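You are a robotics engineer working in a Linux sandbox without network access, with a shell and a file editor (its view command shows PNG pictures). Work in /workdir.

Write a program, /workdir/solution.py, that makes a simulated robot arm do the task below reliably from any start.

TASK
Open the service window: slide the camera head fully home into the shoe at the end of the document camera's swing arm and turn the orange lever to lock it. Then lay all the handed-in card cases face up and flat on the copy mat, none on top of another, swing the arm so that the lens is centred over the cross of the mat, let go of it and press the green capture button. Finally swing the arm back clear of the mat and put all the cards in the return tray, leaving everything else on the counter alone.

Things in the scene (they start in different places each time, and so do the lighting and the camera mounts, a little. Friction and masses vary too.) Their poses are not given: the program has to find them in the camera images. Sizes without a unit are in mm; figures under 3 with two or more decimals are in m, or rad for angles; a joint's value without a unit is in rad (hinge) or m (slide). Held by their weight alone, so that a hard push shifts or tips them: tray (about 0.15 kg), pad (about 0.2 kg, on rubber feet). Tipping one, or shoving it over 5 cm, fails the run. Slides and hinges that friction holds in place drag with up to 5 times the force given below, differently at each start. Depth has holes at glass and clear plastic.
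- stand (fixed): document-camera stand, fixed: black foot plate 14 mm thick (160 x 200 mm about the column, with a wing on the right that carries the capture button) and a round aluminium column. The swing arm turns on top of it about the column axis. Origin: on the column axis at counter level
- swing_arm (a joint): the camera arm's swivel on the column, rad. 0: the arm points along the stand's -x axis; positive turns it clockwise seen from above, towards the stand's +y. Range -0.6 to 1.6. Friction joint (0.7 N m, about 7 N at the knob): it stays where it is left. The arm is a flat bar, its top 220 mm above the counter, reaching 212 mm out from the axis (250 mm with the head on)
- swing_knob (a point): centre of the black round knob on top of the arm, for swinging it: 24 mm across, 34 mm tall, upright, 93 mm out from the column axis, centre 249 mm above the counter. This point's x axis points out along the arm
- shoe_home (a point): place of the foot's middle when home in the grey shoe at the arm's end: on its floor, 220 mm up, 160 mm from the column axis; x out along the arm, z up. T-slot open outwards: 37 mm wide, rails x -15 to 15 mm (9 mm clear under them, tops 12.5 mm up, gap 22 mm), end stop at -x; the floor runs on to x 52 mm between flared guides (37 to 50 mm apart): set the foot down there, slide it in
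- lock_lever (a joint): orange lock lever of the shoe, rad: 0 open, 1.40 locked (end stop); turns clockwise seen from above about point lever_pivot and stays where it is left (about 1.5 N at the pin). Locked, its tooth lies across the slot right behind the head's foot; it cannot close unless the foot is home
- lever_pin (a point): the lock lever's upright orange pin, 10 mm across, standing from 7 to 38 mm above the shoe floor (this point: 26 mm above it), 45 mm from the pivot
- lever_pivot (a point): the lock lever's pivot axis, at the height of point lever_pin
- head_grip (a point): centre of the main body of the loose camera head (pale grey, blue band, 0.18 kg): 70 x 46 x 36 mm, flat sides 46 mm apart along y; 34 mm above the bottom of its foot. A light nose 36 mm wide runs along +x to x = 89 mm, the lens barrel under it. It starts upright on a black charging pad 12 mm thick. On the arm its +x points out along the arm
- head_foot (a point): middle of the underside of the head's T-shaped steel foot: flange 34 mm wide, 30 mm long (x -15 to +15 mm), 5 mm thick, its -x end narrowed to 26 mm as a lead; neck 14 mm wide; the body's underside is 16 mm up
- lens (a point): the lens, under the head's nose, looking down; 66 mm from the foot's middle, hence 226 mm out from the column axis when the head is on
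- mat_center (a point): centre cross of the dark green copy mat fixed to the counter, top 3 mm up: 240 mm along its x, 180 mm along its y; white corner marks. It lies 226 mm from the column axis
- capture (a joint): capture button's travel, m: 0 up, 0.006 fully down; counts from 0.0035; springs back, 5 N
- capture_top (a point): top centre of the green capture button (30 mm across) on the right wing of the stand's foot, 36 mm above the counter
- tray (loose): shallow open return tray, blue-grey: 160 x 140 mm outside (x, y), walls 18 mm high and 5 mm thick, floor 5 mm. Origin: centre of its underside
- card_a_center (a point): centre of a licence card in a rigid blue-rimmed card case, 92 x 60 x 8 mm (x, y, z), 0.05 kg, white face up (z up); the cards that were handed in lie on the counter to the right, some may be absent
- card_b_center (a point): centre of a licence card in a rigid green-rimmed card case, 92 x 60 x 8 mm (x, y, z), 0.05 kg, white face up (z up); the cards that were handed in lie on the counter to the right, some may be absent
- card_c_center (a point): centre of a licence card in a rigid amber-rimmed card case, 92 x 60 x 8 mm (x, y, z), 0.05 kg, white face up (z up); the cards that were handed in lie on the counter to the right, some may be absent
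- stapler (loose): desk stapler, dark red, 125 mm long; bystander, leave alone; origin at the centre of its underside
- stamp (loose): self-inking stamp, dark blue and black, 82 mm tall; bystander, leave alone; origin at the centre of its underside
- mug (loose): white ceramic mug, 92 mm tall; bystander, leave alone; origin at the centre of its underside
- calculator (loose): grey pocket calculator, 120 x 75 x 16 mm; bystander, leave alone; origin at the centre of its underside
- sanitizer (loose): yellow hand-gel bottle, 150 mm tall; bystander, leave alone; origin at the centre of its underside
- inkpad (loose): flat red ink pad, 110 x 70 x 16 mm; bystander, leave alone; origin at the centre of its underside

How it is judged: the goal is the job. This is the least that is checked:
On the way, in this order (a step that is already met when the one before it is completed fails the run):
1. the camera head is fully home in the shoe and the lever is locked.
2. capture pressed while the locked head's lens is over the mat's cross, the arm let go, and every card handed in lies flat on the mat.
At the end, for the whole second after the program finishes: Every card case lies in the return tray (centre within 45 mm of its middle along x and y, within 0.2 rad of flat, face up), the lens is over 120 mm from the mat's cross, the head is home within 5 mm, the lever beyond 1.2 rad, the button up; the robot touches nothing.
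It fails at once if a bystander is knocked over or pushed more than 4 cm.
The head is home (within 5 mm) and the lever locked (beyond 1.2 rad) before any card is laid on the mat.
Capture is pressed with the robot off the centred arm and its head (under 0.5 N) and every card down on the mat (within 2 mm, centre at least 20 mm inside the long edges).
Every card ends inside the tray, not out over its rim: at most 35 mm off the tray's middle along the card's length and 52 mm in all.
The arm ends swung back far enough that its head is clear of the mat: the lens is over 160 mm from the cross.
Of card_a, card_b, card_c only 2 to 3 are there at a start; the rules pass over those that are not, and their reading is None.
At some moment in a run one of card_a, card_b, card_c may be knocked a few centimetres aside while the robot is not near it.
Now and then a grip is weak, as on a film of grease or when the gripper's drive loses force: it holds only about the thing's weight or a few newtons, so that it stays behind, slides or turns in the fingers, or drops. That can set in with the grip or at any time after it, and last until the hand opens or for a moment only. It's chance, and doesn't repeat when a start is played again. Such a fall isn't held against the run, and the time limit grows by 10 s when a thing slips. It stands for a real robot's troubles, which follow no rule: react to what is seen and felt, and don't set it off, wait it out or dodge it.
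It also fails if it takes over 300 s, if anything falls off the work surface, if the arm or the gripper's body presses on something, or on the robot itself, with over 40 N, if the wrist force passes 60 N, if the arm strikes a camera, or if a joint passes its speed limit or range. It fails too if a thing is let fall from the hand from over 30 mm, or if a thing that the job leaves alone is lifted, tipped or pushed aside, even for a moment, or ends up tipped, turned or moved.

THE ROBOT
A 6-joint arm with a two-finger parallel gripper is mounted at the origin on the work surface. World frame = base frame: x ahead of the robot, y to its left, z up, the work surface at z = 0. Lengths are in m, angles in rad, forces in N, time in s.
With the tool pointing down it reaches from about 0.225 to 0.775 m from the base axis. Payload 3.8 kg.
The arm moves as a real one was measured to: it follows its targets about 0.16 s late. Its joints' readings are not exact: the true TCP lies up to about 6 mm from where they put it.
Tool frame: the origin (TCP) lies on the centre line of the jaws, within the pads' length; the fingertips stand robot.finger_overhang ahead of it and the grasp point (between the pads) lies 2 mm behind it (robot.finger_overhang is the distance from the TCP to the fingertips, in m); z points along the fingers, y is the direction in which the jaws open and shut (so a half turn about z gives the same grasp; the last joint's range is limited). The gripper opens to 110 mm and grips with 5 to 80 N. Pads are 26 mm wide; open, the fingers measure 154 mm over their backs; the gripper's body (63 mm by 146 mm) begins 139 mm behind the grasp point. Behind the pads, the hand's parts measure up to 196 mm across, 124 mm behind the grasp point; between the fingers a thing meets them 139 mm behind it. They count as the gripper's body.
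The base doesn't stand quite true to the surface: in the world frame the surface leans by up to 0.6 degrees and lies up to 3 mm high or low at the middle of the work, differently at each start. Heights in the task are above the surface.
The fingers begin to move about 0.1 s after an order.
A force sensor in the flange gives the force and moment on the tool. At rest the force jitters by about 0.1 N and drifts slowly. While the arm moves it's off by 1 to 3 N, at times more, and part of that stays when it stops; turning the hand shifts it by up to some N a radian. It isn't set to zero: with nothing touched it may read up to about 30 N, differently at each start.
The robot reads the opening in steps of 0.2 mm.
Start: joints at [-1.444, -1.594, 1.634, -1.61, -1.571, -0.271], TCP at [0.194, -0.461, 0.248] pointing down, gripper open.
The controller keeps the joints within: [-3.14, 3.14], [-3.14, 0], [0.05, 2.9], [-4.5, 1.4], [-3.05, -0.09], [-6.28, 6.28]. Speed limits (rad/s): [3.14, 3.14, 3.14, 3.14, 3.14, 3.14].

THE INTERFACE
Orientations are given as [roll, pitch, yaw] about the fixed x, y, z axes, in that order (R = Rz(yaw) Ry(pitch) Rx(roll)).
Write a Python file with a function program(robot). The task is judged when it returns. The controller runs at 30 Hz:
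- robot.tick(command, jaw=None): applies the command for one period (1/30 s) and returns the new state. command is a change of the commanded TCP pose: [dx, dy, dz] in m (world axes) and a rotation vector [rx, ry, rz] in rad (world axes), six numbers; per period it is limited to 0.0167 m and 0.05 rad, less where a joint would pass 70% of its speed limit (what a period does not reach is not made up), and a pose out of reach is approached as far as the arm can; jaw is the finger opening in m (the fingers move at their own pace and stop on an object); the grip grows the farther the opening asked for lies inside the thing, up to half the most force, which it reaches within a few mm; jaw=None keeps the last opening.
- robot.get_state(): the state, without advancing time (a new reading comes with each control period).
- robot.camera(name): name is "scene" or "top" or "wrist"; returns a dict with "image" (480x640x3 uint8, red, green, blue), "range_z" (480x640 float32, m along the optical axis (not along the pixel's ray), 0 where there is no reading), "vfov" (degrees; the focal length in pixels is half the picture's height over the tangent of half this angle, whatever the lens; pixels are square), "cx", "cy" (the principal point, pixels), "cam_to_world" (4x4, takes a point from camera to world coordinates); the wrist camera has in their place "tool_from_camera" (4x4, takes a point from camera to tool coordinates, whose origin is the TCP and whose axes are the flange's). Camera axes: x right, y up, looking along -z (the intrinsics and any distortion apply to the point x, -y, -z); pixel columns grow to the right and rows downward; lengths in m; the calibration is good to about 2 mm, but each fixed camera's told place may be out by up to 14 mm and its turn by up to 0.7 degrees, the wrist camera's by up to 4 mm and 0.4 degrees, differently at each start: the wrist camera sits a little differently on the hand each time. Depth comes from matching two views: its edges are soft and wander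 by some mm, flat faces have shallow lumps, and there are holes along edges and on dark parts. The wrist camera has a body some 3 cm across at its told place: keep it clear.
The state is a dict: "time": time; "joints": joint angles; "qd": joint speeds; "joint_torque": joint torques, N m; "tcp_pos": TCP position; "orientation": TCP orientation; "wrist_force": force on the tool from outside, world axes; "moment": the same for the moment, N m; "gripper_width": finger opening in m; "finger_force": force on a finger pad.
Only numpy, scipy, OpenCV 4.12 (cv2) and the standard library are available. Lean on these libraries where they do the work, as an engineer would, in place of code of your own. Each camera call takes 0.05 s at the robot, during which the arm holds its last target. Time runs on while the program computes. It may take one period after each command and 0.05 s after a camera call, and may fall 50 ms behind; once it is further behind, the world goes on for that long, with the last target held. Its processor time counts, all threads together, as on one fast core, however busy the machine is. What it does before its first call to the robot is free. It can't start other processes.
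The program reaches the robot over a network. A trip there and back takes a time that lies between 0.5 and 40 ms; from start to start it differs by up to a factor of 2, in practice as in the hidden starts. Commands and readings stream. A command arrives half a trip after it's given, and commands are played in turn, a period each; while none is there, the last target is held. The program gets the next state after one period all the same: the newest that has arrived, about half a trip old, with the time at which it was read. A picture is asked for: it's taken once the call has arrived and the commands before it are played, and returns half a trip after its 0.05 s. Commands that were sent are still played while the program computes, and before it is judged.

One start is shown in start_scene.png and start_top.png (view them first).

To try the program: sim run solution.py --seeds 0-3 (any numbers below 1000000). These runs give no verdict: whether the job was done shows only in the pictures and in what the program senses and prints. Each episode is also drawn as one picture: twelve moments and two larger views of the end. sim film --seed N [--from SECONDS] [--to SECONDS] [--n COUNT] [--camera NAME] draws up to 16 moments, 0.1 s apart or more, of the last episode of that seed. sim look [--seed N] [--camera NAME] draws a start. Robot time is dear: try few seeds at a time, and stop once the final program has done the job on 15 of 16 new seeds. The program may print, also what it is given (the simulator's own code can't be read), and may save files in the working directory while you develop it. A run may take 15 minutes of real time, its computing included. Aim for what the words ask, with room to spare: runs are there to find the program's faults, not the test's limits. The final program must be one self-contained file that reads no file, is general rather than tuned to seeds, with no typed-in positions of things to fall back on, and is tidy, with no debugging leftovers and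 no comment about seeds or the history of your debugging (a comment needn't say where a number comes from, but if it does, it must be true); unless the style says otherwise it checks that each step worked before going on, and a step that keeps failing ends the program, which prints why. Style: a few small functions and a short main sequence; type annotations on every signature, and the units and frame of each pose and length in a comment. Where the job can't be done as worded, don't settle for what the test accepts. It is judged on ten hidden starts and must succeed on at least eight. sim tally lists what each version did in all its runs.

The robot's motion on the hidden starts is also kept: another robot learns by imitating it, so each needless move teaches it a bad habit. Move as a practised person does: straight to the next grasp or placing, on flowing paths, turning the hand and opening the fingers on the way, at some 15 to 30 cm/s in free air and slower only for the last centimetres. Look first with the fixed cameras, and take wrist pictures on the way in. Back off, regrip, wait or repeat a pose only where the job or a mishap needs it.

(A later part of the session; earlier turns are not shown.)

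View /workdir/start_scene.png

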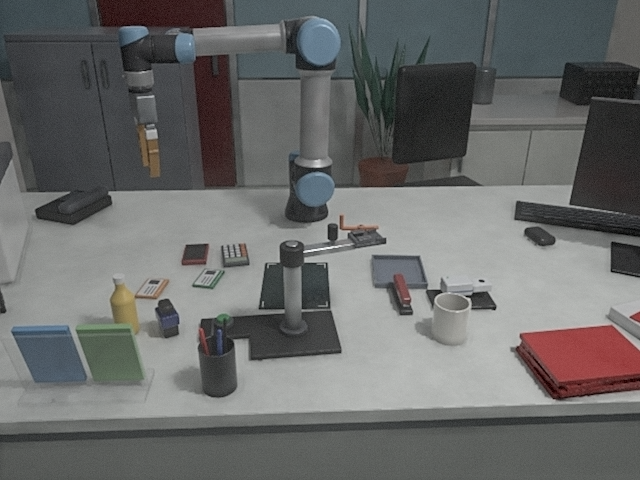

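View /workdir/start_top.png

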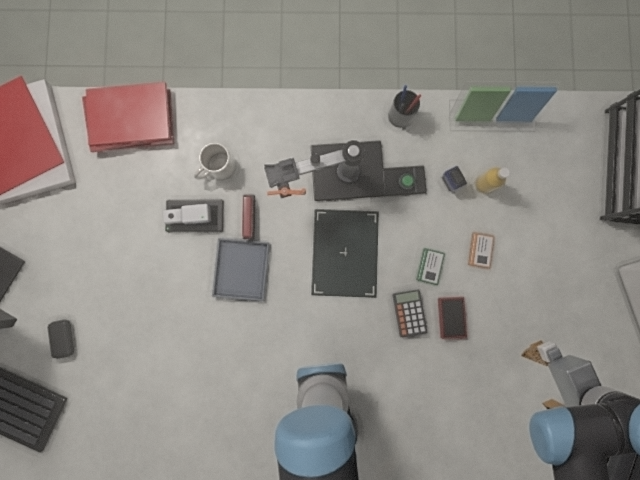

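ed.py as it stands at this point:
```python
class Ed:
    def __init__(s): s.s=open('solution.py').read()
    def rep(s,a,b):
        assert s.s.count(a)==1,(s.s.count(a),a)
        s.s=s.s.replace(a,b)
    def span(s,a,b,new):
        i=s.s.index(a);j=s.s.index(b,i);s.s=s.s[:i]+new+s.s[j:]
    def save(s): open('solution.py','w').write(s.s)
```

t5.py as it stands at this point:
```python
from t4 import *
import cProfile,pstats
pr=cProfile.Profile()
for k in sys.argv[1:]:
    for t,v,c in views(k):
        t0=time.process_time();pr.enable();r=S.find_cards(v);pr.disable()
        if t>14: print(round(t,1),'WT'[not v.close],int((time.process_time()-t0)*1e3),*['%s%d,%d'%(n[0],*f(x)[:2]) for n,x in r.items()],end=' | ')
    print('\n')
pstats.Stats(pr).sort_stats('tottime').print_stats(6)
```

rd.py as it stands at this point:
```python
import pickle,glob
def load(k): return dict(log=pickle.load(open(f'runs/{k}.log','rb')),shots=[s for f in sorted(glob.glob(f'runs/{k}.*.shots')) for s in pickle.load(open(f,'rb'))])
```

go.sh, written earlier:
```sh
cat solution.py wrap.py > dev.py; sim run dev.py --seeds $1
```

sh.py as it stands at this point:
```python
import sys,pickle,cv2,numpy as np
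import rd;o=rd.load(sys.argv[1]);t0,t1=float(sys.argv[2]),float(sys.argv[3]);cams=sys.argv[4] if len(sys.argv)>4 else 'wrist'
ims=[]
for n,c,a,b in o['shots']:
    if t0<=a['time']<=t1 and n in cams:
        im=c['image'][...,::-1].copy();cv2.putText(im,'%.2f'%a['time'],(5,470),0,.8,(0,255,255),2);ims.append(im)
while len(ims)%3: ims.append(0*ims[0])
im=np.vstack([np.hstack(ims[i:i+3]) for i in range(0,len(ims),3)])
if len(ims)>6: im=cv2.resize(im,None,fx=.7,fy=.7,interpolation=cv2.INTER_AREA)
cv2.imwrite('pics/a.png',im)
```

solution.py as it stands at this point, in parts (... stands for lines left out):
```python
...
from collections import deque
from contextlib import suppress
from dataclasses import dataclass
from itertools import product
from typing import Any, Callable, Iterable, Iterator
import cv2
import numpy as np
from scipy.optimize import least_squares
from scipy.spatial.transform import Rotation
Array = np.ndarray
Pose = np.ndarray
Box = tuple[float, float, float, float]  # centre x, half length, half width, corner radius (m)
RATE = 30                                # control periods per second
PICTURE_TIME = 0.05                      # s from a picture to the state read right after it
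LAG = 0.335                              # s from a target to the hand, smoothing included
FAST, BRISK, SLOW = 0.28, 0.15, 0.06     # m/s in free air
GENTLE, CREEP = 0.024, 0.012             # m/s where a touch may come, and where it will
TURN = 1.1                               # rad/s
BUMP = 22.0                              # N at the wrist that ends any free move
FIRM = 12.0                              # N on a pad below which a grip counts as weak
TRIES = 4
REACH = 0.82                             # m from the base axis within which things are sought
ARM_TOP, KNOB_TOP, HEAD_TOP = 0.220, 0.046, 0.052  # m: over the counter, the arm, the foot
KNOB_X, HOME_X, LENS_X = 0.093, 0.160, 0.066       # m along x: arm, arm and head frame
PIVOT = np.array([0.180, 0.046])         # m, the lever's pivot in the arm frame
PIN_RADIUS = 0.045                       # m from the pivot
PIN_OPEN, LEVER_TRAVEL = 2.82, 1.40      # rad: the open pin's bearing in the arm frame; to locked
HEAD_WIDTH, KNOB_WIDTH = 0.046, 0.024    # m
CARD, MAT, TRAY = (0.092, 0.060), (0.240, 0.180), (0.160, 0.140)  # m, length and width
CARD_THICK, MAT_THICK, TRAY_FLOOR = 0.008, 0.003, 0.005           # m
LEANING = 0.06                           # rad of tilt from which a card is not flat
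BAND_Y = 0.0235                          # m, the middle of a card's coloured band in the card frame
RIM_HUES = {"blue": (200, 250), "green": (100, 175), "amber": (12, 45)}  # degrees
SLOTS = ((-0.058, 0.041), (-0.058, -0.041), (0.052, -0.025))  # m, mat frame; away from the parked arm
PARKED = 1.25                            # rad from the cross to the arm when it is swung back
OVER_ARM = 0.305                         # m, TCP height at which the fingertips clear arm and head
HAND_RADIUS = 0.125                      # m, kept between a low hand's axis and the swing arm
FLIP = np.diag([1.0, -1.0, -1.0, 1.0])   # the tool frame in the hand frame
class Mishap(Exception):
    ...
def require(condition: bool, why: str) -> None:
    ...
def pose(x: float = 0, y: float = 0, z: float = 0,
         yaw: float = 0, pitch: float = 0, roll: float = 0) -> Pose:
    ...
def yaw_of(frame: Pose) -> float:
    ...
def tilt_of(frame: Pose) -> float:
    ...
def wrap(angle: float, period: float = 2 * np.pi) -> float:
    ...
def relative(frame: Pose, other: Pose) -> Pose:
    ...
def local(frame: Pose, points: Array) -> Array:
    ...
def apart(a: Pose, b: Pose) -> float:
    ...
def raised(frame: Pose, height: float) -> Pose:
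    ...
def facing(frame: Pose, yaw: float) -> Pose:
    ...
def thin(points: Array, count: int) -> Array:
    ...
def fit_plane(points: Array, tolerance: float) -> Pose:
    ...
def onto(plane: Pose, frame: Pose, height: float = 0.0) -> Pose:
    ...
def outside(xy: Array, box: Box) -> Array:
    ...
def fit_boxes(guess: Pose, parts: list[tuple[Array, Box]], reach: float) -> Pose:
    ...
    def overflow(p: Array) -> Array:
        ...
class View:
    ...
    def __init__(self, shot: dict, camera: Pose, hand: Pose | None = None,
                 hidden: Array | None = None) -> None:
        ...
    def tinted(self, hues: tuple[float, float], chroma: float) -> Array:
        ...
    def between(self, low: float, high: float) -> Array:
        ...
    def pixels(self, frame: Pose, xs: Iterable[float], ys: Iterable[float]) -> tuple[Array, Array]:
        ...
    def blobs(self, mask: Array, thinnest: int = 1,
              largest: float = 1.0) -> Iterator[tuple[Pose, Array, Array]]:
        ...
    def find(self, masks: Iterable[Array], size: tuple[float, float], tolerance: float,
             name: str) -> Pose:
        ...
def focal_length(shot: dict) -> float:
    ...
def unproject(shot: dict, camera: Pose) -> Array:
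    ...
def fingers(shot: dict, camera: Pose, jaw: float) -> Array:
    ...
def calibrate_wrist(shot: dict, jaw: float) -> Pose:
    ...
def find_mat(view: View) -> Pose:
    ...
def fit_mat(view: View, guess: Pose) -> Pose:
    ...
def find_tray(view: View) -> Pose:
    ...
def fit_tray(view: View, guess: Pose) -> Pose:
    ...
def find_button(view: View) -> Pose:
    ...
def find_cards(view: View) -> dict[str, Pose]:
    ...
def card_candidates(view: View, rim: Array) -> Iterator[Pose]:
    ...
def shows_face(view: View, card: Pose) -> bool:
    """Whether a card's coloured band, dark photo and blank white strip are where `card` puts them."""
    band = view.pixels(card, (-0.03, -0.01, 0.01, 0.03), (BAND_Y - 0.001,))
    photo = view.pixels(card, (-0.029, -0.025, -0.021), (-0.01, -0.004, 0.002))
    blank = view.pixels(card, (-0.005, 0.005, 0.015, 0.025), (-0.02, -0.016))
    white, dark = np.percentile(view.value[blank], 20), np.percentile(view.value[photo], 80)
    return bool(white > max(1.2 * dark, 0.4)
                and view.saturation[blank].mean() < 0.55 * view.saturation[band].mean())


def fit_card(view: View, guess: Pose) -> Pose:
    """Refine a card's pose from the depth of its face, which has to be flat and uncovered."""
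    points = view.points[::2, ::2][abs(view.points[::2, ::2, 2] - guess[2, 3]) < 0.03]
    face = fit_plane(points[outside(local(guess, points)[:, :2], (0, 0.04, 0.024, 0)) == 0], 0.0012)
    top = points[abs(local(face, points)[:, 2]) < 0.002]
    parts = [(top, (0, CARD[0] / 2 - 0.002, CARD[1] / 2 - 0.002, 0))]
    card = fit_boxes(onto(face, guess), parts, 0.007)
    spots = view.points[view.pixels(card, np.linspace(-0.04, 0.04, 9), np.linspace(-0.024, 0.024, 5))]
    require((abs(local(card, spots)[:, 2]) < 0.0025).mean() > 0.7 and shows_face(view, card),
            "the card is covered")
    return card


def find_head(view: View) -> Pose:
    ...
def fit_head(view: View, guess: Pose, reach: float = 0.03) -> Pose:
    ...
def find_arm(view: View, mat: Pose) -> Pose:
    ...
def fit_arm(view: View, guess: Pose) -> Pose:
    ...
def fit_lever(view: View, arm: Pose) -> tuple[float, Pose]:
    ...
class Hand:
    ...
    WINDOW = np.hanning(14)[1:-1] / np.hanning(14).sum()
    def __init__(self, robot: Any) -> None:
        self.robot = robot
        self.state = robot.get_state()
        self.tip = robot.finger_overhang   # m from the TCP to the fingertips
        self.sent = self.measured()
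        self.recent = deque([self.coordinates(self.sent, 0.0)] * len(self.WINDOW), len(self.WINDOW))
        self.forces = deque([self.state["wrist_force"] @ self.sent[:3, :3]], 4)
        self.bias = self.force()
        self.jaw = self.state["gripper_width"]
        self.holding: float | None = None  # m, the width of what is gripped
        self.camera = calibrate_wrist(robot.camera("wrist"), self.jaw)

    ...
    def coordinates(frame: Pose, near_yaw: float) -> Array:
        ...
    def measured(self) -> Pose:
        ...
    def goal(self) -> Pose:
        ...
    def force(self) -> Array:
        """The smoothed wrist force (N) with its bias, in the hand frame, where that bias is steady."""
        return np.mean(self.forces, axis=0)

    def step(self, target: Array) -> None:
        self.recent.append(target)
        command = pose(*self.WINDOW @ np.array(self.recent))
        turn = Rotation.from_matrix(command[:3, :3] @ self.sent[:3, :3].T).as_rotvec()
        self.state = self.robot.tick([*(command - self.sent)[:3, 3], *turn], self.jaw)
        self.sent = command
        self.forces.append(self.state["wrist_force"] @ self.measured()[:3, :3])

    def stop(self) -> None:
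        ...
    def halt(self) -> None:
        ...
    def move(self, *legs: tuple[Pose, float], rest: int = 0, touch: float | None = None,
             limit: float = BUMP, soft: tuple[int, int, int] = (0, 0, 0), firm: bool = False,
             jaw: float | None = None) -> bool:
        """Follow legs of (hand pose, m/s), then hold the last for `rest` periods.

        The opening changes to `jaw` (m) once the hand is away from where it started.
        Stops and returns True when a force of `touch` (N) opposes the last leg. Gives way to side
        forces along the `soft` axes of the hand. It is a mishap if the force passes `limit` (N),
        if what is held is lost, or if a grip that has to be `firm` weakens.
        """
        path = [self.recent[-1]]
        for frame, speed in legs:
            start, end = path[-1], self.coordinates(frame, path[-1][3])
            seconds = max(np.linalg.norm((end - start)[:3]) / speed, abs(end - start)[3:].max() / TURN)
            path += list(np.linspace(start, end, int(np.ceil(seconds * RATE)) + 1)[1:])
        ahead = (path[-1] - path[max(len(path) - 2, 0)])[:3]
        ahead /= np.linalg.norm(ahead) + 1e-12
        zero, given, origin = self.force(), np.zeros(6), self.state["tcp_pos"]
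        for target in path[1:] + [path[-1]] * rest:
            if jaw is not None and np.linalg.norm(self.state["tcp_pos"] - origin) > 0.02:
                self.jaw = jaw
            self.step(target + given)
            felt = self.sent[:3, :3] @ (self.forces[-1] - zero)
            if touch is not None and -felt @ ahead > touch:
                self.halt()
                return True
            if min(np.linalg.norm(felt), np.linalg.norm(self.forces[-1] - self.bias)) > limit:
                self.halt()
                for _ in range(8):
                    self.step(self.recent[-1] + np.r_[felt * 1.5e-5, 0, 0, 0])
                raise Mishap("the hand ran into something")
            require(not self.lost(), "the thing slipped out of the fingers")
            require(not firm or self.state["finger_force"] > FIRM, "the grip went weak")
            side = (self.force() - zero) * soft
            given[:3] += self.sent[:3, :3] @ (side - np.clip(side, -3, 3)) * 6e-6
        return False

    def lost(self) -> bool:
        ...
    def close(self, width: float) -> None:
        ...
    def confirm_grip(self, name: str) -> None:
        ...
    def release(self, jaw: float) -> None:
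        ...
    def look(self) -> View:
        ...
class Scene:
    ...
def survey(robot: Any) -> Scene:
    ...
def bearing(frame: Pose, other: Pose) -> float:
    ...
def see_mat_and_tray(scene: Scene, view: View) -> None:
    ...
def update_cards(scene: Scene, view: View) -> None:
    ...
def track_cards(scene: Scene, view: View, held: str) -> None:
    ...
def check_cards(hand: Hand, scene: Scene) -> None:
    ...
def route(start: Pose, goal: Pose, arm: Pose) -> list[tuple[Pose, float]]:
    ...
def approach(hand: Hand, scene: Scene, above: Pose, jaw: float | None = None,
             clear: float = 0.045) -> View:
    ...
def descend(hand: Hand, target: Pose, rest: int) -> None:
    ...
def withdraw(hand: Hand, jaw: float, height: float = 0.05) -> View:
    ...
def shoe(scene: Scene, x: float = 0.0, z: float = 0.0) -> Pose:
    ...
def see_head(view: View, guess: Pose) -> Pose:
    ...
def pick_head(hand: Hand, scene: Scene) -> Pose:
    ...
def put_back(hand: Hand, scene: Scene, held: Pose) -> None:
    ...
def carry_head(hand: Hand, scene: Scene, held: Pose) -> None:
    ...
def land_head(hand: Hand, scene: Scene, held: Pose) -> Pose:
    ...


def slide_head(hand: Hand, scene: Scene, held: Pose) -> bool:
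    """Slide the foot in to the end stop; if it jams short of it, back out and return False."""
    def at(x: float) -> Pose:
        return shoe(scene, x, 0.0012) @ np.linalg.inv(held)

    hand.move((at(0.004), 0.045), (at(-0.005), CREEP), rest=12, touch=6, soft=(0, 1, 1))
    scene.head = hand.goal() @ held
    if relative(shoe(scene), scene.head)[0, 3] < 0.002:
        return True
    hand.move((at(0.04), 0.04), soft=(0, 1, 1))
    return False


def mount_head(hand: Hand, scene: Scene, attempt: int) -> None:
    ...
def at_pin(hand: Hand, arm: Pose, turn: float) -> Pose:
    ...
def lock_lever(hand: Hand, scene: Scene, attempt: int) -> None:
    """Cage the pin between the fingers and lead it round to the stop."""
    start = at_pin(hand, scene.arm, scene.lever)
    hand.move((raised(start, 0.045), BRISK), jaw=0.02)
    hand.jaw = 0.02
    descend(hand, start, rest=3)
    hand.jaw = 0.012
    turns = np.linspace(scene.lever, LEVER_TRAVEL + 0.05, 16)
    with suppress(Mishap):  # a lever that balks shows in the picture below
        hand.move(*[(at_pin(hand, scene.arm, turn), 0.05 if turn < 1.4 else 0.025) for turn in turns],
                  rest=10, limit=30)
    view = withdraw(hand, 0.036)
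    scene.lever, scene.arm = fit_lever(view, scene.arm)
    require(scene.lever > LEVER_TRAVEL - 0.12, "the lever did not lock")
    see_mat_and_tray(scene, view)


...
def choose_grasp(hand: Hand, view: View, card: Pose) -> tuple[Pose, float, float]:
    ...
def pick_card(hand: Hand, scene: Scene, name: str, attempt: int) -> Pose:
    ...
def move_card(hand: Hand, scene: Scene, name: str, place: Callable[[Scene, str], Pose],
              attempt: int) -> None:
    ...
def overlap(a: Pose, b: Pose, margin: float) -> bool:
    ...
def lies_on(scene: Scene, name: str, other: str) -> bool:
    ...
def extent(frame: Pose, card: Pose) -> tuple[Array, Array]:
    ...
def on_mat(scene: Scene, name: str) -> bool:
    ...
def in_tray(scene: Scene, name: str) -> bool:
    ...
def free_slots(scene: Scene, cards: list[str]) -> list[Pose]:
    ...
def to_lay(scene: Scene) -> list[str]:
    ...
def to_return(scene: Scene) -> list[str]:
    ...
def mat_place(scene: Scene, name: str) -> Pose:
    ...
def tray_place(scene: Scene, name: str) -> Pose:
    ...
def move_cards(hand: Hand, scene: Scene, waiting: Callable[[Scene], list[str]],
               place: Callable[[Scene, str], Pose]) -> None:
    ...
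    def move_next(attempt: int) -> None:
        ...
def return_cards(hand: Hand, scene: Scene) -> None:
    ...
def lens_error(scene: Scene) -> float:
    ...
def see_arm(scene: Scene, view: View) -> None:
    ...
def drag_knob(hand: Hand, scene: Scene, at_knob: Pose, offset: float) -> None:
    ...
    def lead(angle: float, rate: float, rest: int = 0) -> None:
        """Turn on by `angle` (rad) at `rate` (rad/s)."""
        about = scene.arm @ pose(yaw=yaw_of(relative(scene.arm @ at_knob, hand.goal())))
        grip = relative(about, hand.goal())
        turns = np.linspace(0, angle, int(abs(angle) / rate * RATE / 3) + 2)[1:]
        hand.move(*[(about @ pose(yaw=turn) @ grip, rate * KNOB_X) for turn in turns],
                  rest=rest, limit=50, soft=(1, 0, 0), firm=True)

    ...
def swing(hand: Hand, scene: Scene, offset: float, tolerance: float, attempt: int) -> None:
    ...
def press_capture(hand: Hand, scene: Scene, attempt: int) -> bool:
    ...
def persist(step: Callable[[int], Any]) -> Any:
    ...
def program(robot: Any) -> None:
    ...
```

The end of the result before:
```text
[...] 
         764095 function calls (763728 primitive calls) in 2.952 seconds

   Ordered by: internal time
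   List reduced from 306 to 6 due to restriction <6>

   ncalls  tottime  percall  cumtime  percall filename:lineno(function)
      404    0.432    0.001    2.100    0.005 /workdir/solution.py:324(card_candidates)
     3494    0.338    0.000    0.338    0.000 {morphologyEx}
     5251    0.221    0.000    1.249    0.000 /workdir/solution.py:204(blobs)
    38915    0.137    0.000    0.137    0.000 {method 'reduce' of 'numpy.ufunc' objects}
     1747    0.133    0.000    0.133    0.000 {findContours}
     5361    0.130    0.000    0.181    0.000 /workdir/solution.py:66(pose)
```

```bash
cd /workdir; python3 - <<'E'
from ed import *
e=Ed()
e.rep('''    white, dark = np.percentile(view.value[blank], 20), np.percentile(view.value[photo], 80)
    return bool(white > max(1.2 * dark, 0.4)
''','''    white, dark = view.value[blank], view.value[photo]
    return bool(white.mean() > max(1.2 * dark.mean(), 0.4) and white.min() > dark.max()
''')
e.rep('''    top = points[abs(local(face, points)[:, 2]) < 0.002]
''','''    require(relative(view.ground, face)[2, 3] > 0.004, "that is the bare counter")
    top = points[abs(local(face, points)[:, 2]) < 0.002]
''')
e.save()
E
python3 t1.py | head -1;  OMP_NUM_THREADS=1 python3 t5.py 0.4111 | head -1; rm runs/*; sh go.sh 5-8
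```

```text
0.099 3; 0.105 2; 0.092 2; 0.086 2; 0.078 3; 0.089 2; 0.089 2; 0.097 3; 0.103 2; 0.093 2; 0.112 2; 0.084 3; 0.095 2; 0.106 2; 0.088 3; 0.098 2; 0.091 3; 0.103 3; 0.106 2; 0.1 2; card15 0.016 0.026 ('green', [592.1, -294.8, 11.0, 0.294, 0.011]) ('amber', [458.0, -287.5, 10.4, 0.327, 0.009])
15.0 W 28 b586,-290 g456,-293 | 17.1 W 37 b588,-294 g458,-295 a485,-416 | 18.1 T 63 | 20.1 W 39 g458,-295 | 21.3 T 30 g466,-295 a492,-414 | 22.9 W 36 g457,-298 a485,-418 | 24.0 T 47 b428,-41 | 25.5 W 41 | 26.8 T 32 b430,-41 a494,-415 | 28.6 W 17 a486,-418 | 29.7 T 35 b429,-41 g438,-123 | 31.8 W 37 b421,-43 g429,-124 | 33.0 T 55 | 35.5 W 47 b421,-36 g426,-115 a534,-93 | 38.3 W 45 g428,-125 | 40.2 W 47 | 41.9 W 49 a538,-98 | 43.3 T 35 b430,-42 g433,-122 | 45.2 W 41 | 48.8 W 45 b422,-39 g429,-121 a537,-95 | 50.9 W 38 b421,-44 g428,-124 a536,-98 | 52.0 T 48 | 54.3 W 90 | 55.6 T 33 b430,-40 g437,-122 | 57.4 W 43 b420,-43 | 58.5 T 39 a439,246 | 59.3 T 46 a415,275 | 60.1 W 46 b419,-36 | 61.4 T 47 a415,275 | 63.4 W 34 | 64.3 T 52 g437,-122 | 65.2 T 49 g436,-122 | 66.2 W 31 | 66.3 T 58 g437,-122 | 66.9 W 37 | 67.1 T 57 g436,-123 | 67.8 W 48 b429,242 | 67.9 T 55 g436,-122 | 
seed 5: ran (65.34 s, 0.53 s of it while the program computed)
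  peaks (forces smoothed over 0.04 s; joint_speed as a share of its limit): {'wrist_N': 17.7, 'joint_speed': 0.39}
  printed:
    Done: the cards are copied and in the tray.
    KEY 0.4094 ['[-2.6, 1.2, -0.3, -0.021, 0.005]', '1.36', 'lens off 0.8 mm', 'lens off 0.7 mm'] []
seed 6: ran (80.03 s, 0.38 s of it while the program computed)
  peaks (forces smoothed over 0.04 s; joint_speed as a share of its limit): {'wrist_N': 17.55, 'joint_speed': 0.42}
  printed:
    Done: the cards are copied and in the tray.
    KEY 0.4421 ['[-1.4, 0.7, 0.1, 0.001, 0.005]', '1.38', 'lens off 1.5 mm', 'lens off -2.1 mm'] []
seed 7: ran (79.47 s, 0.57 s of it while the program computed)
  peaks (forces smoothed over 0.04 s; joint_speed as a share of its limit): {'wrist_N': 14.58, 'joint_speed': 0.4}
  printed:
    Done: the cards are copied and in the tray.
    KEY 0.3837 ['[-1.7, 1.9, 0.0, 0.015, 0.006]', '1.38', 'lens off -0.1 mm', 'lens off 2.3 mm', 'lens off 0.0 mm', 'lens off 1.5 mm'] []
seed 8: ran (64.07 s, 1.04 s of it while the program computed)
  peaks (forces smoothed over 0.04 s; joint_speed as a share of its limit): {'wrist_N': 19.72, 'joint_speed': 0.41}
  printed:
    Done: the cards are copied and in the tray.
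    KEY 0.4355 ['[-2.5, 1.1, 0.0, 0.02, 0.005]', '1.38', 'lens off -0.1 mm', 'lens off 1.3 mm'] []
seed 5 drawn, picture: /workdir/pics/film_36_5.png
seed 6 drawn, picture: /workdir/pics/film_36_6.png
seed 7 drawn, picture: /workdir/pics/film_36_7.png
seed 8 drawn, picture: /workdir/pics/film_36_8.png
4 run
```

```bash
cd /workdir; for k in 0.4421 0.3837 0.4355; do sed -n '/lock_lever/,$p;/fit_tray/p' runs/$k.txt | grep -v "fit_arm\|fit_head\|choose\|{}"| cut -c1-200|tr -d "'"; echo; done
cat > pl.py <<'E'
import rd,sys,numpy as np,cv2
o=rd.load(sys.argv[1]);L=o['log'];t=np.array([s['time'] for c,j,s in L]);p=np.array([s['tcp_pos'] for c,j,s in L])
v=np.linalg.norm(np.diff(p,axis=0),axis=1)/np.maximum(np.diff(t),1e-3);w=np.array([s['gripper_width'] for c,j,s in L])
from scipy.spatial.transform import Rotation as Ro
F=np.array([Ro.from_euler('xyz',s['orientation']).inv().apply(s['wrist_force']) for c,j,s in L]);F=np.linalg.norm(F-F[0],axis=1)
im=np.full((1200,1800,3),255,'u1')
for r in range(4):
    for x,y,col in((t[1:],v*800,(0,0,0)),(t,p[:,2]*800,(255,0,0)),(t,w*1000,(0,160,0)),(t,F*8,(0,0,255))):
        cv2.polylines(im,[np.c_[(x-r*18)*100,290+r*300-y].astype('i4')],False,col,1,cv2.LINE_AA)
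    for s in range(18): cv2.putText(im,str(r*18+s),(s*100,299+r*300),0,.35,(0,0,0))
    for n,c,a,b in o['shots']: cv2.circle(im,(int((a['time']-r*18)*100),r*300+15),4,(0,128,255) if n=='top' else (255,0,255),-1)
cv2.imwrite('pics/a.png',im)
E
python3 pl.py 0.4094
```

View /workdir/pics/a.png

```text
 14.63 fit_tray ([417.1, 277.6, 4.8, 0.056, 0.001], [417.9, 278.2, -0.2, 0.057, 0.001])
 14.63 lock_lever 1.38
 16.88 find_cards (wrist, {blue: [581.4, -294.6, 12.1, 0.178, 0.007], green: [486.4, -409.9, 12.3, -0.259, 0.012], amber: [444.9, -294.0, 11.9, -0.057, 0.005]})
 20.01 track_cards {blue: [581.4, -294.6], green: [486.4, -409.9], amber: [444.9, -294.0]}
 21.22 find_cards (top, {green: [488.2, -410.8, 8.3, -0.217, 0.001], amber: [439.5, -293.4, 8.2, -0.028, 0.001]})
 21.22 move_card (blue, [425.9, 23.7, 16.7, -0.076, 0.0])
 23.07 find_cards (wrist, {amber: [438.6, -294.4, 12.2, -0.062, 0.001]})
 24.12 find_cards (top, {blue: [439.7, 86.0, 8.0, -0.055, 0.002]})
 25.86 track_cards {blue: [439.7, 86.0], green: [486.4, -409.9], amber: [438.6, -294.4]}
 27.11 find_cards (top, {blue: [439.6, 86.3, 8.2, -0.048, 0.001], green: [485.8, -410.7, 8.7, -0.236, 0.001]})
 27.11 move_card (amber, [419.7, -58.1, 16.8, -0.076, 0.001])
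 28.39 find_cards (wrist, {blue: [440.3, 86.8, 14.7, -0.067, 0.062], amber: [420.0, -56.3, 15.8, -0.071, 0.004]})
 29.37 find_cards (top, {green: [485.9, -409.4, 8.4, -0.255, 0.001], amber: [419.2, -57.0, 8.1, -0.034, 0.001]})
 30.52 track_cards {blue: [440.3, 86.8], green: [486.4, -409.9], amber: [420.0, -56.3]}
 31.77 find_cards (top, {green: [486.5, -410.1, 8.7, -0.209, 0.001], amber: [419.4, -59.6, 8.4, -0.052, 0.001]})
 31.77 move_card (blue, [425.9, 23.7, 16.7, -0.076, 0.001])
 34.08 find_cards (wrist, {green: [485.3, -410.9, 12.0, -0.247, 0.006]})
 35.12 find_cards (top, {blue: [428.7, 23.0, 8.5, -0.043, 0.001], amber: [421.5, -57.7, 8.6, -0.053, 0.001]})
 37.27 track_cards {blue: [425.9, 23.7], green: [485.3, -410.9], amber: [420.0, -56.3]}
 38.52 find_cards (top, {blue: [437.8, 68.8, 8.1, 2.871, 0.001]})
 38.52 move_card (green, [530.6, -50.5, 16.2, -0.076, 0.001])
 39.82 find_cards (wrist, {blue: [426.3, 24.4, 15.8, -0.068, 0.004], amber: [419.9, -56.4, 15.8, -0.076, 0.006]})
 40.92 find_cards (top, {green: [532.5, -49.8, 8.5, -0.059, 0.002], amber: [419.4, -60.1, 8.3, -0.048, 0.002]})
 41.84 track_cards {blue: [426.3, 24.4], green: [530.6, -50.5], amber: [419.9, -56.4]}
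 43.09 find_cards (top, {green: [533.8, -50.0, 8.2, -0.057, 0.001], amber: [419.9, -57.1, 8.1, -0.063, 0.001]})
 43.09 move_card (blue, [425.9, 23.7, 16.8, -0.076, 0.001])
 45.62 find_cards (wrist, {blue: [425.2, 23.8, 15.2, -0.079, 0.01], green: [530.5, -49.0, 14.8, -0.071, 0.017], amber: [418.7, -57.3, 15.2, -0.069, 0.013]})
 50.23 swing lens off 1.5 mm
 51.84 find_button [662.8, -198.4, 39.3, -0.134, 0.002]
 51.92 find_cards (top, {blue: [428.2, 23.1, 8.1, -0.054, 0.001], amber: [416.6, -56.9, 8.2, -0.023, 0.001]})
 53.34 find_cards (top, {blue: [426.5, 23.7, 8.3, -0.083, 0.001], amber: [416.5, -56.9, 8.3, -0.024, 0.001]})
 53.34 press_capture True
 55.30 find_cards (wrist, {amber: [421.4, -59.7, 14.4, -0.087, 0.013]})
 58.91 find_cards (wrist, {blue: [426.0, 25.3, 16.0, -0.113, 0.007], green: [530.6, -48.9, 15.6, -0.073, 0.013], amber: [421.0, -55.3, 16.1, -0.058, 0.015]})
 58.91 swing lens off -2.1 mm
 60.96 find_cards (wrist, {blue: [426.8, 23.4, 14.8, -0.085, 0.007], green: [531.4, -50.4, 15.0, -0.091, 0.005], amber: [421.3, -57.3, 14.8, -0.061, 0.005]})
 62.00 find_cards (top, {blue: [431.0, 69.4, 8.4, 3.039, 0.001]})
 64.22 track_cards {blue: [425.3, 28.1], green: [531.4, -50.4], amber: [421.3, -57.3]}
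 65.43 find_cards (top, {blue: [425.8, 23.2, 8.2, -0.05, 0.001], amber: [420.7, -57.0, 8.3, -0.031, 0.001]})
 65.43 move_card (green, [417.0, 277.5, 19.2, 0.056, 0.003])
 67.04 find_cards (wrist, {blue: [426.1, 24.5, 16.1, -0.087, 0.006]})
 68.03 find_cards (top, {green: [416.6, 277.8, 8.0, 0.097, 0.001], amber: [419.6, -60.3, 8.4, -0.065, 0.001]})
 69.81 track_cards {blue: [426.1, 24.5], green: [417.0, 277.5], amber: [421.3, -57.3]}
 71.02 find_cards (top, {amber: [420.6, -57.1, 7.8, -0.034, 0.001]})
 71.02 move_card (blue, [416.9, 277.5, 27.2, 0.056, 0.002])
 72.87 find_cards (wrist, {amber: [421.0, -58.0, 15.7, -0.075, 0.003]})
 73.92 find_cards (top, {blue: [417.4, 277.1, 8.0, 0.058, 0.001]})
 76.03 track_cards {blue: [416.9, 277.5], green: [417.0, 277.5], amber: [421.0, -58.0]}
 77.24 move_card (amber, [416.9, 277.5, 35.6, 0.056, 0.003])
 78.16 find_cards (wrist, {amber: [417.1, 277.5, 35.5, 0.064, 0.01]})

 14.79 fit_tray ([432.6, 269.9, 4.0, -0.104, 0.018], [432.6, 271.4, -0.1, -0.113, 0.001])
 14.79 lock_lever 1.38
 17.21 find_cards (wrist, {blue: [580.6, -285.9, 9.6, -0.327, 0.02], green: [492.5, -412.5, 7.6, 0.096, 0.012]})
 20.45 track_cards {blue: [580.6, -285.9], green: [492.5, -412.5]}
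 21.73 find_cards (top, {green: [492.2, -409.2, 8.4, 0.069, 0.001]})
 21.73 move_card (blue, [423.4, 35.4, 14.8, 0.048, 0.017])
 24.09 find_cards (wrist, {green: [491.3, -413.1, 7.6, 0.103, 0.019]})
 25.14 find_cards (top, {blue: [424.4, 38.7, 8.2, 0.073, 0.0]})
 27.37 track_cards {blue: [423.4, 35.4], green: [491.3, -413.1]}
 28.65 find_cards (top, {blue: [424.7, 39.0, 8.2, 0.031, 0.001]})
 28.65 move_card (green, [427.4, -46.5, 14.2, 0.048, 0.016])
 31.07 find_cards (wrist, {blue: [425.3, 34.8, 11.9, 0.053, 0.006], green: [428.2, -46.2, 11.6, 0.044, 0.016]})
 35.81 swing lens off -0.1 mm
 37.36 find_button [661.5, -152.3, 38.5, 0.878, 0.018]
 37.45 find_cards (top, {blue: [379.7, 14.5, 7.9, 0.033, 0.0], green: [423.9, -41.9, 7.9, 0.071, 0.0]})
 37.45 press_capture False
 42.72 find_cards (wrist, {blue: [378.9, 11.3, 11.2, -0.004, 0.021], green: [428.5, -43.3, 11.6, 0.003, 0.019]})
 42.72 swing lens off 2.3 mm
 44.77 find_cards (wrist, {blue: [379.9, 10.1, 14.1, 0.037, 0.02]})
 46.93 track_cards {blue: [379.9, 10.1], green: [427.4, -46.5]}
 48.22 move_card (blue, [423.4, 35.4, 14.8, 0.048, 0.017])
 50.77 find_cards (wrist, {blue: [425.1, 35.3, 11.7, 0.067, 0.016], green: [428.9, -45.9, 11.1, 0.041, 0.009]})
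 55.39 swing lens off 0.0 mm
 56.98 find_button [661.6, -152.5, 38.5, -0.724, 0.017]
 57.06 find_cards (top, {blue: [424.9, 39.0, 8.3, 0.04, 0.001], green: [425.2, -41.6, 8.3, 0.065, 0.001]})
 58.52 find_cards (top, {blue: [427.0, 39.1, 8.1, 0.07, 0.002], green: [425.1, -41.6, 8.1, 0.066, 0.002]})
 58.52 press_capture True
 64.04 find_cards (wrist, {blue: [425.0, 36.7, 12.0, 0.089, 0.01], green: [428.5, -45.5, 11.5, 0.072, 0.016]})
 64.04 swing lens off 1.5 mm
 66.19 find_cards (wrist, {blue: [424.5, 36.5, 14.5, 0.074, 0.015]})
 69.00 track_cards {blue: [424.5, 36.5], green: [427.4, -46.5]}
 70.26 find_cards (top, {green: [430.9, -42.6, 7.9, 0.059, 0.0]})
 70.26 move_card (blue, [432.4, 269.8, 18.9, -0.104, 0.017])
 72.11 find_cards (wrist, {green: [429.7, -45.6, 13.1, 0.047, 0.018]})
 73.16 find_cards (top, {blue: [435.8, 271.5, 8.1, -0.046, 0.0]})
 75.22 track_cards {blue: [432.4, 269.8], green: [429.7, -45.6]}
 76.56 move_card (green, [432.5, 269.9, 26.8, -0.104, 0.018])
 77.52 find_cards (wrist, {green: [432.9, 269.8, 25.8, -0.093, 0.018]})

 15.03 fit_tray ([427.8, 269.9, 2.1, 0.154, 0.005], [430.0, 270.4, -0.1, 0.15, 0.001])
 15.03 lock_lever 1.38
 17.39 find_cards (wrist, {blue: [439.2, -288.9, 10.9, -0.34, 0.007]})
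 20.53 track_cards {blue: [439.2, -288.9], green: [482.5, -406.3]}
 21.82 find_cards (top, {green: [487.6, -336.8, 8.5, 0.047, 0.001]})
 21.82 move_card (blue, [410.9, 50.5, 14.3, 0.017, 0.004])
 23.96 find_cards (wrist, {green: [491.2, -337.1, 10.7, 0.07, 0.004]})
 25.02 find_cards (top, {blue: [411.9, 52.7, 7.7, 0.069, 0.001]})
 27.04 track_cards {blue: [410.9, 50.5], green: [491.2, -337.1]}
 28.32 find_cards (top, {blue: [405.6, 81.9, 7.9, -3.139, 0.001]})
 28.38 move_card (green, [412.3, -31.5, 14.3, 0.017, 0.003])
 29.57 find_cards (wrist, {blue: [411.0, 50.5, 13.0, 0.016, 0.007]})
 31.60 track_cards {blue: [411.0, 50.5], green: [412.3, -31.5]}
 32.94 move_card (blue, [410.9, 50.5, 13.9, 0.017, 0.004])
 35.52 find_cards (wrist, {blue: [412.7, 53.6, 11.5, 0.022, 0.011], green: [413.7, -28.1, 11.6, 0.017, 0.001]})
 40.03 swing lens off -0.1 mm
 41.65 find_button [667.3, -149.0, 37.8, 0.02, 0.004]
 41.73 find_cards (top, {blue: [411.6, 53.2, 8.0, -0.023, 0.001], green: [405.8, -25.1, 8.1, 0.065, 0.001]})
 43.17 find_cards (top, {blue: [411.9, 53.0, 7.8, 0.025, 0.001]})
 43.17 press_capture True
 48.76 find_cards (wrist, {blue: [413.2, 53.5, 11.5, 0.031, 0.005], green: [412.7, -27.8, 11.3, 0.007, 0.008]})
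 48.76 swing lens off 1.3 mm
 50.92 find_cards (wrist, {blue: [411.9, 51.4, 14.0, 0.019, 0.015]})
 53.68 track_cards {blue: [411.9, 51.4], green: [412.3, -31.5]}
 54.97 find_cards (top, {green: [413.3, -26.1, 8.2, 0.021, 0.001]})
 55.02 move_card (blue, [427.7, 269.9, 16.1, 0.154, 0.006])
 56.83 find_cards (wrist, {green: [412.6, -30.3, 13.3, 0.018, 0.007]})
 57.88 find_cards (top, {blue: [430.2, 271.0, 7.6, 0.135, 0.001]})
 59.88 track_cards {blue: [427.7, 269.9], green: [412.6, -30.3]}
 61.23 move_card (green, [427.7, 269.9, 24.1, 0.154, 0.005])
 62.17 find_cards (wrist, {green: [428.1, 270.7, 23.1, 0.157, 0.009]})
```

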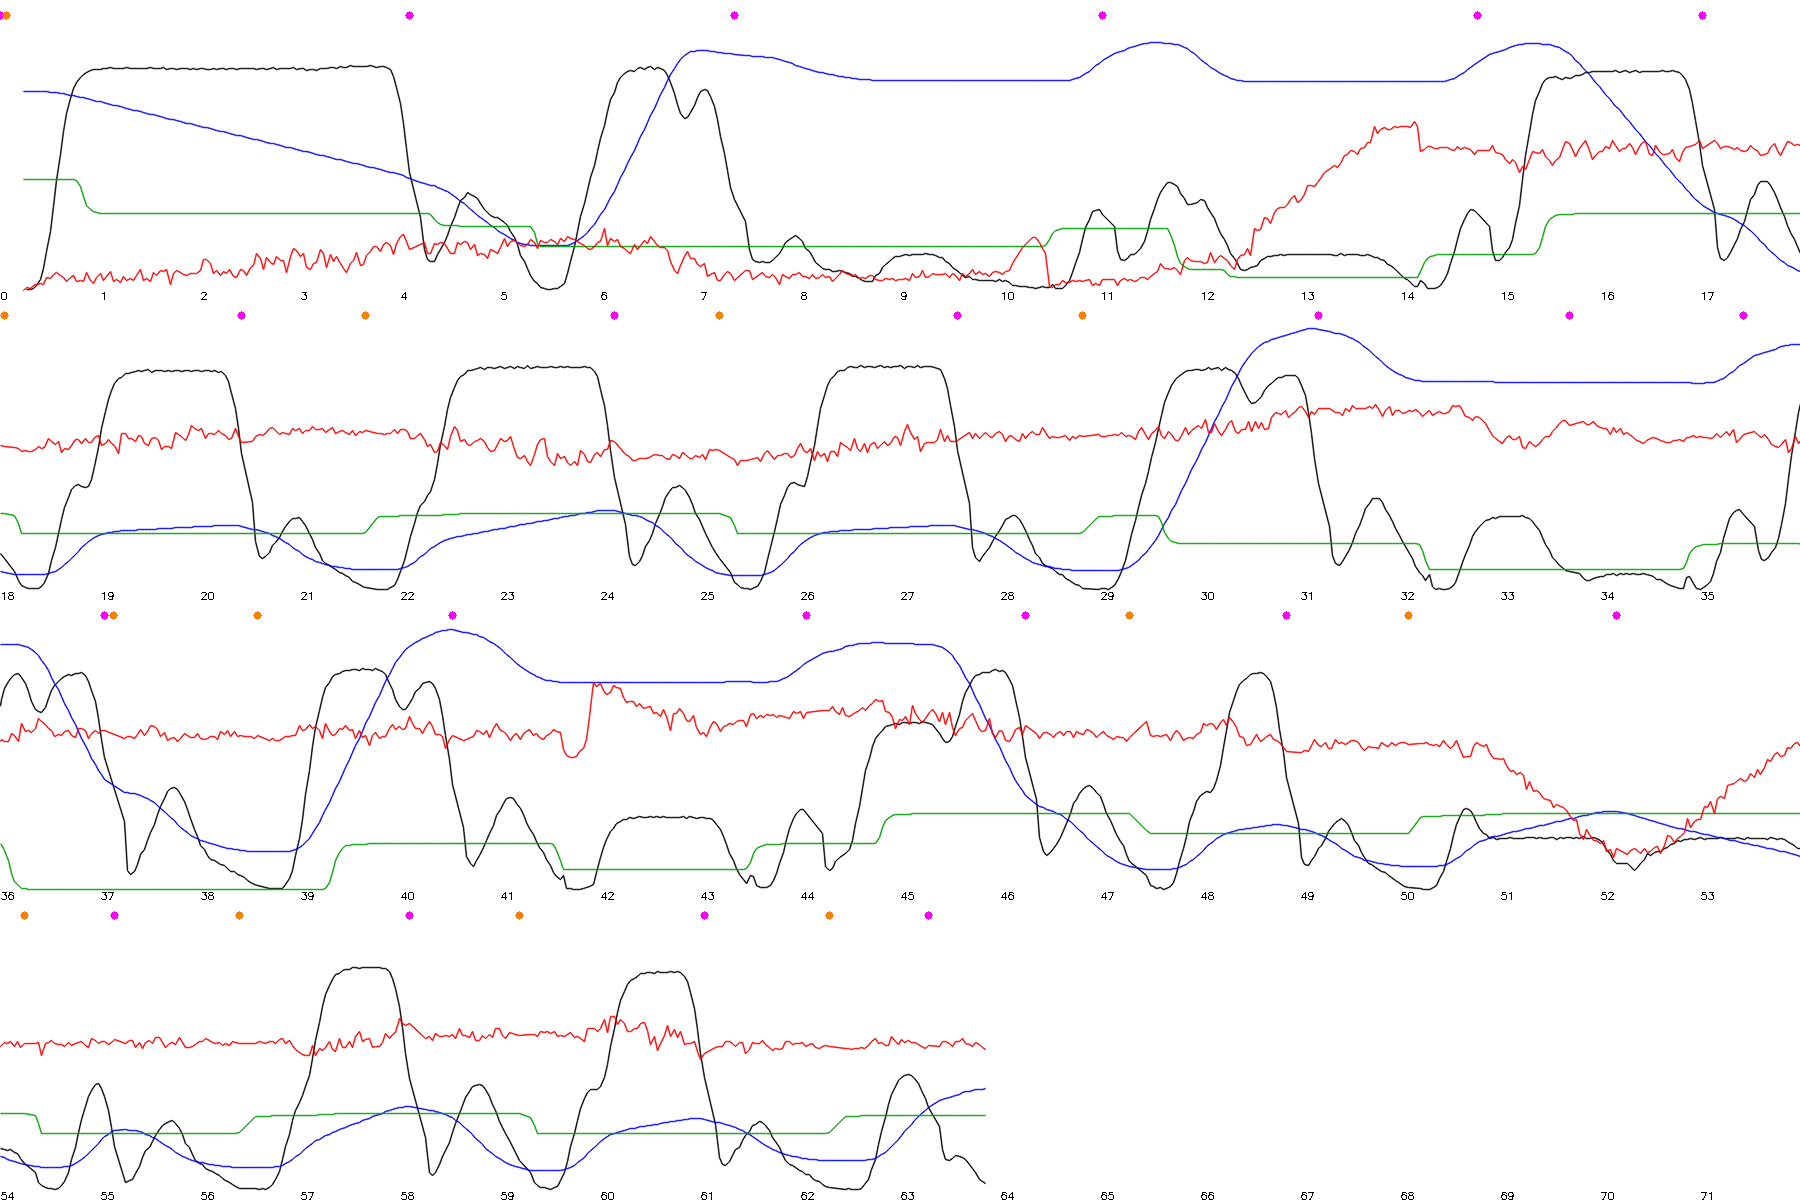

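```bash
cd /workdir; sed -n '/^ 4[6-9]/,/^ 57/p' runs/0.4094.txt | cut -c1-200|tr -d "'"; python3 sh.py 0.4094 46 56; python3 - <<'E'
from ed import *
e=Ed()
e.rep('''    white, dark = view.value[blank], view.value[photo]
''','''    white, dark = view.value[blank], view.value[photo]
    text = view.value[view.pixels(card, (-0.007, 0.003, 0.013, 0.023), (0.001, 0.004, 0.007, 0.01))]
''')
e.rep('''white.min() > dark.max()
''','''white.min() > dark.max()
                and text.mean() > 0.4 * white.mean() + 0.6 * dark.mean()
''')
e.rep("coloured band, dark photo and blank white strip are","coloured band, dark photo, text and blank strip are")
e.span('        zero, given, origin','            require(not self.lost()','''        zero, given, origin = self.force(), np.zeros(6), self.state["tcp_pos"]
        usual = zero  # follows the bias, which drifts as the hand turns
        for target in path[1:] + [path[-1]] * rest:
            gone = np.linalg.norm(self.state["tcp_pos"] - origin)
            if jaw is not None and gone > 0.02:
                self.jaw = jaw
            self.step(target + given)
            if touch is not None and (zero - self.forces[-1]) @ ahead > touch:
                self.halt()
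                return True
            usual = usual + (self.forces[-1] - usual) * (0.05 if gone > 0.003 else 1.0)
            jolt = self.forces[-1] - usual
            if np.linalg.norm(jolt) > limit:
                self.halt()
                for _ in range(8):
                    self.step(self.recent[-1] + np.r_[jolt * 1.5e-5, 0, 0, 0])
                raise Mishap("the hand ran into something")
''')
e.rep('''            side = (self.force() - zero) * soft
            given[:3] += self.sent[:3, :3] @ (side - np.clip(side, -3, 3)) * 6e-6
''','''            if soft:
                side = self.force() - zero
                side -= ahead * (side @ ahead)
                given[:3] += (side - np.clip(side, -3, 3)) * 6e-6
''')
e.rep('soft: tuple[int, int, int] = (0, 0, 0)','soft: bool = False')
e.s=e.s.replace('soft=(0, 1, 1)','soft=True')
e.rep('limit=50, soft=(1, 0, 0), ','limit=40, ')
e.rep('''Gives way to side
        forces along the `soft` axes of the hand. It is a mishap if the force passes `limit` (N),''','''A `soft` move gives
        way to forces across that leg. It is a mishap if the force jumps by more than `limit` (N),''')
e.rep('deque([self.state["wrist_force"] @ self.sent[:3, :3]], 4)','deque([self.state["wrist_force"]], 4)')
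e.rep('self.state["wrist_force"] @ self.measured()[:3, :3]','self.state["wrist_force"]')
e.rep('(N) with its bias, in the hand frame, where that bias is steady.','(N, world axes), bias included.')
e.rep('        self.bias = self.force()\n','')
e.rep('LEVER_TRAVEL + 0.05','LEVER_TRAVEL + 0.065')
e.save()
E
OMP_NUM_THREADS=1 python3 t5.py 0.4421 0.4355 | head -4
```

View /workdir/pics/a.png

```text
 46.33 find_cards (wrist, {blue: [443.9, 91.3, 14.6, -0.165, 0.016]})
 46.33 choose_grasp ([0.0, 0.0, 11.0, -0.0, 0.0], (0.06, 0.076))
 47.43 find_cards (top, {})
 48.95 track_cards {blue: [443.9, 91.3], green: [428.0, 9.9]}
 50.17 find_cards (top, {blue: [502.1, 283.8, 7.1, 1.545, 0.002], green: [428.5, 18.2, 7.2, -0.114, 0.002]})
 50.17 move_card (blue, [502.1, 283.8, 7.1, 1.545, 0.002])
 52.24 find_cards (wrist, {blue: [425.1, 272.7, 17.1, 0.016, 0.019]})
 52.24 choose_grasp ([0.0, 0.0, 11.0, -0.0, 0.0], (0.06, 0.076))
 54.32 find_cards (top, {blue: [502.1, 285.2, 7.4, 1.543, 0.0], green: [426.1, 14.7, 7.4, -0.123, 0.0]})
 55.23 track_cards {blue: [502.1, 285.2], green: [428.0, 9.9]}
 56.52 find_cards (top, {green: [427.8, 14.5, 7.4, -0.123, 0.0]})
 56.52 move_card (blue, [425.0, 272.2, 17.8, 0.023, 0.012])
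 58.17 find_cards (wrist, {green: [427.8, 9.3, 13.0, -0.188, 0.01]})
 58.23 choose_grasp ([0.0, -0.0, 11.0, -0.0, 0.0], (0.06, 0.076))
 59.27 find_cards (top, {blue: [428.2, 275.5, 7.6, 0.018, 0.001]})
 61.12 track_cards {blue: [425.0, 272.2], green: [427.8, 9.3]}
 62.42 find_cards (top, {})
 62.42 move_card (green, [425.0, 272.2, 26.0, 0.023, 0.012])
 63.36 find_cards (wrist, {green: [425.1, 271.9, 25.4, 0.026, 0.022]})
14.6 W 46 b579,-291 a437,-286 | 16.8 W 54 b581,-294 g486,-410 a443,-294 | 17.8 T 82 | 19.9 W 38 | 21.1 T 41 g480,-418 a432,-301 | 23.0 W 34 a438,-294 | 24.0 T 62 b432,78 | 25.8 W 43 b440,84 | 27.0 T 42 b432,78 g478,-418 | 28.3 W 42 b440,86 a420,-56 | 29.3 T 41 g478,-417 a411,-65 | 30.4 W 39 | 31.7 T 66 g479,-418 | 34.0 W 25 g485,-410 | 35.0 T 42 b421,15 a414,-65 | 37.2 W 38 b426,22 a421,-58 | 38.4 T 70 | 39.7 W 50 b426,24 a419,-56 | 40.9 T 67 g525,-57 | 41.8 W 48 | 43.0 T 72 g526,-58 | 45.5 W 36 b424,28 g528,-46 a416,-52 | 48.4 W 31 a422,-60 | 50.1 W 41 | 51.8 W 24 g531,-51 | 51.8 T 30 b420,15 a409,-64 | 53.3 T 30 b419,15 a409,-64 | 55.2 W 48 a421,-59 | 58.8 W 37 b426,25 g530,-48 a421,-55 | 60.9 W 39 b426,22 g531,-50 a421,-58 | 61.9 T 61 | 64.1 W 23 b425,30 | 65.3 T 35 b418,15 a413,-65 | 67.0 W 46 b426,24 | 67.9 T 53 g409,269 | 69.7 W 22 | 70.9 T 55 a413,-65 | 72.8 W 23 a420,-58 | 73.8 T 50 b410,269 | 76.0 W 22 | 77.2 T 70 | 78.1 W 24 a417,277 | 

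14.9 W 28 b436,-282 | 17.2 W 36 b439,-288 | 18.3 T 74 | 20.4 W 30 | 21.7 T 59 g485,-349 | 23.9 W 28 g491,-337 | 24.9 T 48 b409,40 | 27.0 W 40 | 28.2 T 75 b403,69 | 29.4 W 43 b411,50 | 30.5 T 74 | 31.5 W 37 | 32.8 T 74 | 35.4 W 32 b412,57 g411,-23 | 38.1 W 31 g414,-30 | 39.9 W 36 | 41.6 W 27 | 41.6 T 30 b409,40 g403,-37 | 43.1 T 32 b409,40 | 45.0 W 35 | 48.6 W 36 b413,53 g412,-27 | 50.8 W 42 b411,51 | 51.9 T 71 | 53.6 W 24 | 54.9 T 55 g411,-38 | 56.8 W 48 g412,-30 | 57.8 T 52 b428,258 | 59.8 W 21 | 61.1 T 68 | 62.1 W 27 g428,270 |
```

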